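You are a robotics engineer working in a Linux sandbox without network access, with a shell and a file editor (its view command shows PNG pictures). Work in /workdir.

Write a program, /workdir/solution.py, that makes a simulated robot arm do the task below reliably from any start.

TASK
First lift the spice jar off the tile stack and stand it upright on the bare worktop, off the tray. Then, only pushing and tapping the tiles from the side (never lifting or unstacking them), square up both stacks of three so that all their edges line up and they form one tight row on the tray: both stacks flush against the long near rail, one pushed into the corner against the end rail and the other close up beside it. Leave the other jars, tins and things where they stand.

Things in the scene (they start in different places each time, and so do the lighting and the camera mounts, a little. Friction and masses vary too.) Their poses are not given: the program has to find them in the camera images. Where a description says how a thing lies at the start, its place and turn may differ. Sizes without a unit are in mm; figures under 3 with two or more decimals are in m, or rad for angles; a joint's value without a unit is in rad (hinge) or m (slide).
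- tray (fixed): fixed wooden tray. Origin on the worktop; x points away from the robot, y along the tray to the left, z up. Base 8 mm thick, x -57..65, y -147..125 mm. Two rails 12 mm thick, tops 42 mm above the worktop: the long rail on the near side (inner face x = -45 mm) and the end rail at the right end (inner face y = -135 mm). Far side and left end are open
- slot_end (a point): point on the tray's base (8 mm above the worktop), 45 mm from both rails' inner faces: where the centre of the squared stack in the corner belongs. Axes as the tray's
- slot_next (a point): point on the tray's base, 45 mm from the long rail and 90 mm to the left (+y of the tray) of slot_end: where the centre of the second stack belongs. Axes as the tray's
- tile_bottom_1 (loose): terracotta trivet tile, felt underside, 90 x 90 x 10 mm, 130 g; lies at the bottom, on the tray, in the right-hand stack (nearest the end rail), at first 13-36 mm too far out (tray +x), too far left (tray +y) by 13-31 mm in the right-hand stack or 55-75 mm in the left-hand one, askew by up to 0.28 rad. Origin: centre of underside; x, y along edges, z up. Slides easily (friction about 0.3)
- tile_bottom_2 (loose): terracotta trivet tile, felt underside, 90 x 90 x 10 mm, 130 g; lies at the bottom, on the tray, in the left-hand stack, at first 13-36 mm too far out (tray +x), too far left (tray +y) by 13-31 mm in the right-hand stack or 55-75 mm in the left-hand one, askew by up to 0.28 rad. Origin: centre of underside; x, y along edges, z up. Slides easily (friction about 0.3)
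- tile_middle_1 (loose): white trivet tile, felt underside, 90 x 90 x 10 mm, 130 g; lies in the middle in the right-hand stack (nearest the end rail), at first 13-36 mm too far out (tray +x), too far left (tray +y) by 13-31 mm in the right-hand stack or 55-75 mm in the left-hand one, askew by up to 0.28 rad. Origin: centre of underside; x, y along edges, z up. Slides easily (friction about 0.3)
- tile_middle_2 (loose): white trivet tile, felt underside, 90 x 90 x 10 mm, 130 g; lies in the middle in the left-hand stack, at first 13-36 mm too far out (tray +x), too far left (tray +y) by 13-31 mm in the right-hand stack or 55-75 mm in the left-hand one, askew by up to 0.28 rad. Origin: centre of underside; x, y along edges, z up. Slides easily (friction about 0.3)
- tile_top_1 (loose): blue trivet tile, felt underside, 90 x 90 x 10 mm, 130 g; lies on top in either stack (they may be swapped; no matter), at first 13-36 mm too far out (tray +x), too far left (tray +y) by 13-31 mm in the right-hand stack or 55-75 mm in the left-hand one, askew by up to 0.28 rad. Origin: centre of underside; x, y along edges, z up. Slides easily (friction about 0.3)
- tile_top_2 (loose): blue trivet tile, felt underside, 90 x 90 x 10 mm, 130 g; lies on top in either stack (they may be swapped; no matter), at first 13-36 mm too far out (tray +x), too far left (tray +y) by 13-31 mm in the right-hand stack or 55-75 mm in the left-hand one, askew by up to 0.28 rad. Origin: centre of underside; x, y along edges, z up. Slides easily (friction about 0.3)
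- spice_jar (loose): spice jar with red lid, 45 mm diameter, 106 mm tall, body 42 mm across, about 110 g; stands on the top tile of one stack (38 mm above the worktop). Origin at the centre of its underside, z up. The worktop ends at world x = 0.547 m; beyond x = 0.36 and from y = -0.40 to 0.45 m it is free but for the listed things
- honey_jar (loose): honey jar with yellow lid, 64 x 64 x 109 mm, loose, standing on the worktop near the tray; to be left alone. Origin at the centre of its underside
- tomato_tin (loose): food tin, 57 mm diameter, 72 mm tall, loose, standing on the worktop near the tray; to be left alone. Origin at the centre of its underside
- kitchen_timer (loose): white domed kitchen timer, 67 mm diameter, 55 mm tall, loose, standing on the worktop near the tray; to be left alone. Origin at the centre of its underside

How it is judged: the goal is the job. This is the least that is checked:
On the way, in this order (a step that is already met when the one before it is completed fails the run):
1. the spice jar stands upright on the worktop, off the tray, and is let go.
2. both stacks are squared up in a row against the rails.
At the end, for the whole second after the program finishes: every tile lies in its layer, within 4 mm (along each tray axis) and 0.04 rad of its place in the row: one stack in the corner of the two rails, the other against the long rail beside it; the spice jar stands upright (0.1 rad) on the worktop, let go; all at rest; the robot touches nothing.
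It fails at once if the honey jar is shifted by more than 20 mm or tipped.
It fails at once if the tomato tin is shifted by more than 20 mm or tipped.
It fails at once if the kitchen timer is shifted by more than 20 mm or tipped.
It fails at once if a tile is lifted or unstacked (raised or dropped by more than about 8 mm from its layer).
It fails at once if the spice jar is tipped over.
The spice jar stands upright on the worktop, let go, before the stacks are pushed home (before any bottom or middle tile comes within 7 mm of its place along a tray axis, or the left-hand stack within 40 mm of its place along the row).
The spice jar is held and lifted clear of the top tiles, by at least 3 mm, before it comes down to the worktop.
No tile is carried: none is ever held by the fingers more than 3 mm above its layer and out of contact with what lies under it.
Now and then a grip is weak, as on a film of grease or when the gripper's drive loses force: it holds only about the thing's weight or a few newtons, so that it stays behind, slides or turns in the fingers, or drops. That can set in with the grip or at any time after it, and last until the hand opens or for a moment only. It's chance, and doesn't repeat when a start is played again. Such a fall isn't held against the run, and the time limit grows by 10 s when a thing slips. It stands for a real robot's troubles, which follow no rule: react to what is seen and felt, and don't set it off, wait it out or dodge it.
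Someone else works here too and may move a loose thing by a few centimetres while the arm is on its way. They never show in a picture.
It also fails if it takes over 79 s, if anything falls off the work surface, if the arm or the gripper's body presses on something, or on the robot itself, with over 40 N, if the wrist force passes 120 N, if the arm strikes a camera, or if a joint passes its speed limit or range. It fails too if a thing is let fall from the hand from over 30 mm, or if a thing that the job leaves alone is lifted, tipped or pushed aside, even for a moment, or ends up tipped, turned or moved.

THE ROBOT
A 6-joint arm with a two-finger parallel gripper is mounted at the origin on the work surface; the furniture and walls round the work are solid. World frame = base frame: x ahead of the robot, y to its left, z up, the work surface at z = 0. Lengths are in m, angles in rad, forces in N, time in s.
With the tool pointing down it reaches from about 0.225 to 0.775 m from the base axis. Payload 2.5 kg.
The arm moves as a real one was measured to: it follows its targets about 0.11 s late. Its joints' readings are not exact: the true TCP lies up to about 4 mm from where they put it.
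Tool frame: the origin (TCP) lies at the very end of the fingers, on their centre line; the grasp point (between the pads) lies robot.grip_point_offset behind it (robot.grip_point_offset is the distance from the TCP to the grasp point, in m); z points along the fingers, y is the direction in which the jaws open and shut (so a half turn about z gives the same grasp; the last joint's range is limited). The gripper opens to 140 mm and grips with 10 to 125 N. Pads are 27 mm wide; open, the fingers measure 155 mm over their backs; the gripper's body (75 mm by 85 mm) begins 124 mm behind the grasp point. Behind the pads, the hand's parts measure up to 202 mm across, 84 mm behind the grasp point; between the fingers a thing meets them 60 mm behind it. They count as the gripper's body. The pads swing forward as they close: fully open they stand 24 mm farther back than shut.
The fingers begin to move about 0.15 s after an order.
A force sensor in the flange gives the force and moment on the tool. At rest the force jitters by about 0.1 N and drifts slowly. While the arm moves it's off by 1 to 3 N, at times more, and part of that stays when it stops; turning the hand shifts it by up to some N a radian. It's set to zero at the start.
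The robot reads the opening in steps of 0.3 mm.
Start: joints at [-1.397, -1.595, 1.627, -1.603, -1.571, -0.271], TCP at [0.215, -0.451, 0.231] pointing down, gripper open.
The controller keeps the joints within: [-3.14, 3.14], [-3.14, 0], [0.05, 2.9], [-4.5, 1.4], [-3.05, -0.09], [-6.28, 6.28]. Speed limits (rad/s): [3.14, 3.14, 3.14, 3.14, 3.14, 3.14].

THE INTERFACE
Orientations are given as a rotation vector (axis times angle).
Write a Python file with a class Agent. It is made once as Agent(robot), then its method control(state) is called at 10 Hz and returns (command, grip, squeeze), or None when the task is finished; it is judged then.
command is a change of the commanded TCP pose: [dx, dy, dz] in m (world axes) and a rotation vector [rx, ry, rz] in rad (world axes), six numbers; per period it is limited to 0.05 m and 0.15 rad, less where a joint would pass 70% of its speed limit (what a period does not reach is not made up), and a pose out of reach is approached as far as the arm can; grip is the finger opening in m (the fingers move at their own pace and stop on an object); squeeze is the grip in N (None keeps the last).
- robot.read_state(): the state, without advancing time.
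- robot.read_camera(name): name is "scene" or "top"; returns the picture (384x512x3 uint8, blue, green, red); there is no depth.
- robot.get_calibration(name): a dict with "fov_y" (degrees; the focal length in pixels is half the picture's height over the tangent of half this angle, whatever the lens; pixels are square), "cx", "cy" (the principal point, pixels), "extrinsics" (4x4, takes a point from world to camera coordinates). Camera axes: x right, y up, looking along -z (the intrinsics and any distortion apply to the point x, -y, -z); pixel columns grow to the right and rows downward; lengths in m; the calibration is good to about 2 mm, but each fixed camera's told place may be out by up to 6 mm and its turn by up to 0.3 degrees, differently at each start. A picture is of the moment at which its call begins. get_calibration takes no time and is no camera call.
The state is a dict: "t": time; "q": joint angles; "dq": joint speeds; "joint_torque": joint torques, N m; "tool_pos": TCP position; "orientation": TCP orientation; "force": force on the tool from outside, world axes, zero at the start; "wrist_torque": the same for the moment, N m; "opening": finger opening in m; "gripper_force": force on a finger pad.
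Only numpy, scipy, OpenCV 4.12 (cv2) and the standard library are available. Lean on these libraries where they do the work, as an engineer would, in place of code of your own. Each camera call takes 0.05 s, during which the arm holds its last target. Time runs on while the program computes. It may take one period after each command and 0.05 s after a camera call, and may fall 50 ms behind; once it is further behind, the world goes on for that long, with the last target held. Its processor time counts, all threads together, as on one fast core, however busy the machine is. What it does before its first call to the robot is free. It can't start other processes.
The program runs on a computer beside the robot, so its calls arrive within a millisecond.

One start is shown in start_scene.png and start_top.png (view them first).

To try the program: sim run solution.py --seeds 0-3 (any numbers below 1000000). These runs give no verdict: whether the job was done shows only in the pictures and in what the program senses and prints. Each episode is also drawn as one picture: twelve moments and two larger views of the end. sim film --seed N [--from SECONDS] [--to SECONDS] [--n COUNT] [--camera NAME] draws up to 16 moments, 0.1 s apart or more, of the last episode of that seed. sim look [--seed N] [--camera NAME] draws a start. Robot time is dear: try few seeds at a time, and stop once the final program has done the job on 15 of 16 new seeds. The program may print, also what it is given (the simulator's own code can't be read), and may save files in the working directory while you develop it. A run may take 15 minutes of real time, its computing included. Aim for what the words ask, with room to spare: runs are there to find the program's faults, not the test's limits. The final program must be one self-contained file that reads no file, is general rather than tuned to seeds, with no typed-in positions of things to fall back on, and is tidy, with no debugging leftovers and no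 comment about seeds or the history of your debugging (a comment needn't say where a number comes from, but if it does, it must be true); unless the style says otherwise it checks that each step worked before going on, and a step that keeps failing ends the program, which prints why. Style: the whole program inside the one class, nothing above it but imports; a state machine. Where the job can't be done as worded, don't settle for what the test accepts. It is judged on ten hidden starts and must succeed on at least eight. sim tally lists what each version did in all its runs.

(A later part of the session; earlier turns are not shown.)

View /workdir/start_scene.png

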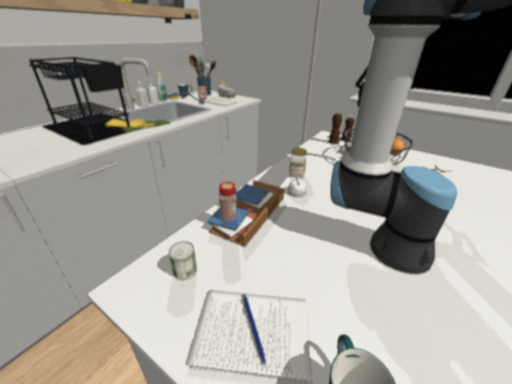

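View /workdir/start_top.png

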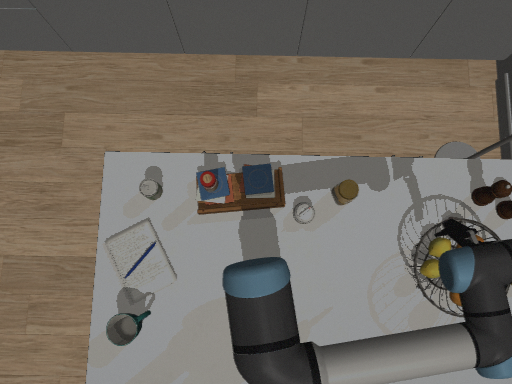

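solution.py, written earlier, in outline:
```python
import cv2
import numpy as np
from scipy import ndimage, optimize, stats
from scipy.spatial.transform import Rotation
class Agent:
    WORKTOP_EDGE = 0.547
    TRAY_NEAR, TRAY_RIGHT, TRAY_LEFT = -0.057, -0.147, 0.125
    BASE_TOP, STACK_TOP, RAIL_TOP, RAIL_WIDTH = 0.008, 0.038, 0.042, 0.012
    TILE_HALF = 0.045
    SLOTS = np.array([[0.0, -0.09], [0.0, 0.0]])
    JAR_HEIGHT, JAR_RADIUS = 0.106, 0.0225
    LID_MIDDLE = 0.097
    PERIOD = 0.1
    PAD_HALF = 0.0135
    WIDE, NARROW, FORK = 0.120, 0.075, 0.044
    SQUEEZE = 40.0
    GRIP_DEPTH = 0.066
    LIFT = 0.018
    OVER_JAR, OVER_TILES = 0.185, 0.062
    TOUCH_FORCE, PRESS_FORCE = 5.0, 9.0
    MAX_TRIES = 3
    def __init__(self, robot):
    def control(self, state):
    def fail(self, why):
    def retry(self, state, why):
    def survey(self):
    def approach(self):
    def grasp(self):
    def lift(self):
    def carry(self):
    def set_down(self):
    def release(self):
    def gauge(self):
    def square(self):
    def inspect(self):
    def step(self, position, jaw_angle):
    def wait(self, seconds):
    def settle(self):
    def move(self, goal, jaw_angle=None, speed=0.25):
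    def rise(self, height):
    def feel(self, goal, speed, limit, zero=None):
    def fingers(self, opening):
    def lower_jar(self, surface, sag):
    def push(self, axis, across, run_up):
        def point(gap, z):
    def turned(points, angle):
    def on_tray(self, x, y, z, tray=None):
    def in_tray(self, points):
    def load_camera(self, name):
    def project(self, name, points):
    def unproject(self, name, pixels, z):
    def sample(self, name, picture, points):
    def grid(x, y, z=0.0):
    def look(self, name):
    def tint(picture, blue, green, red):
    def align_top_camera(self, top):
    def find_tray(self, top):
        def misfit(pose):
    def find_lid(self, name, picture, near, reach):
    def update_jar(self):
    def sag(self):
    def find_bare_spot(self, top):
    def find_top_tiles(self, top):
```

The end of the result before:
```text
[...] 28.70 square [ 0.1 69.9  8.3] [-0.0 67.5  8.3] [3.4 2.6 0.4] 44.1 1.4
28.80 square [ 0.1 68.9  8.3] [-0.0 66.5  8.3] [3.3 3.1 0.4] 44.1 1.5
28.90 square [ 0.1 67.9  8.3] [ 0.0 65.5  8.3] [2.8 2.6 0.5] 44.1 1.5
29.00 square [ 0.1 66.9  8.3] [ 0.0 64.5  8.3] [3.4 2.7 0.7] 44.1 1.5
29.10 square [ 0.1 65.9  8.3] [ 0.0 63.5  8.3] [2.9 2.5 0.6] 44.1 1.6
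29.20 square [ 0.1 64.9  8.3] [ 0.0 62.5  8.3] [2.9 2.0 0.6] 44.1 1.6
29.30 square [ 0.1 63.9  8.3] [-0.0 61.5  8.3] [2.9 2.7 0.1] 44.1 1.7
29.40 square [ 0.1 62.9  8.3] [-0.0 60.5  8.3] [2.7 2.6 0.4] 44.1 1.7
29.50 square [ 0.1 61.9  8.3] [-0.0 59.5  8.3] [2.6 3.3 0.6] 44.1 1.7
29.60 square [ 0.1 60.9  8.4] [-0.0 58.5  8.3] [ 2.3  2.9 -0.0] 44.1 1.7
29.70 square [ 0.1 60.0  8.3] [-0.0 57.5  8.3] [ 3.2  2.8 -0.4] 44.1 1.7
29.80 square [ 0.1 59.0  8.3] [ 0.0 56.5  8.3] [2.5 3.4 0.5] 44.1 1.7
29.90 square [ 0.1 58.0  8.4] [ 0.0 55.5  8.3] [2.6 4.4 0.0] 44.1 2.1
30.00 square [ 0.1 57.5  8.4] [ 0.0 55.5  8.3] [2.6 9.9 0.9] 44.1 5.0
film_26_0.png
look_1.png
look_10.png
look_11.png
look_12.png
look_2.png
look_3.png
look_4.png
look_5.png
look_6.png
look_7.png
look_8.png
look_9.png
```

View /workdir/pics/film_26_0.png

```bash
cd /workdir; cat > pics.py <<'E'
import pickle,sys,numpy as np,cv2
from solution import Agent
out=[]
for fn in sys.argv[1:]:
  d=pickle.load(open(fn,'rb')); a=Agent.__new__(Agent); a.cameras=d['cams']; a.tray=d['tray']
  for t,s,n,im,p in d['pics']:
    u,v=a.project(n,a.on_tray(-.03,0,.08)).astype(int)
    c=cv2.resize(cv2.getRectSubPix(im,(130,130),(int(u),int(v))),None,fx=3,fy=3,interpolation=cv2.INTER_CUBIC)
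    cv2.putText(c,'%.1f %s'%(t,s),(5,20),0,.6,(0,255,0),2); out.append(c)
while len(out)%5: out.append(out[0]*0)
cv2.imwrite('z.png',np.vstack([np.hstack(out[i:i+5]) for i in range(0,len(out),5)]))
E
python3 pics.py $(ls data/run*|tail -1)
```

View /workdir/z.png

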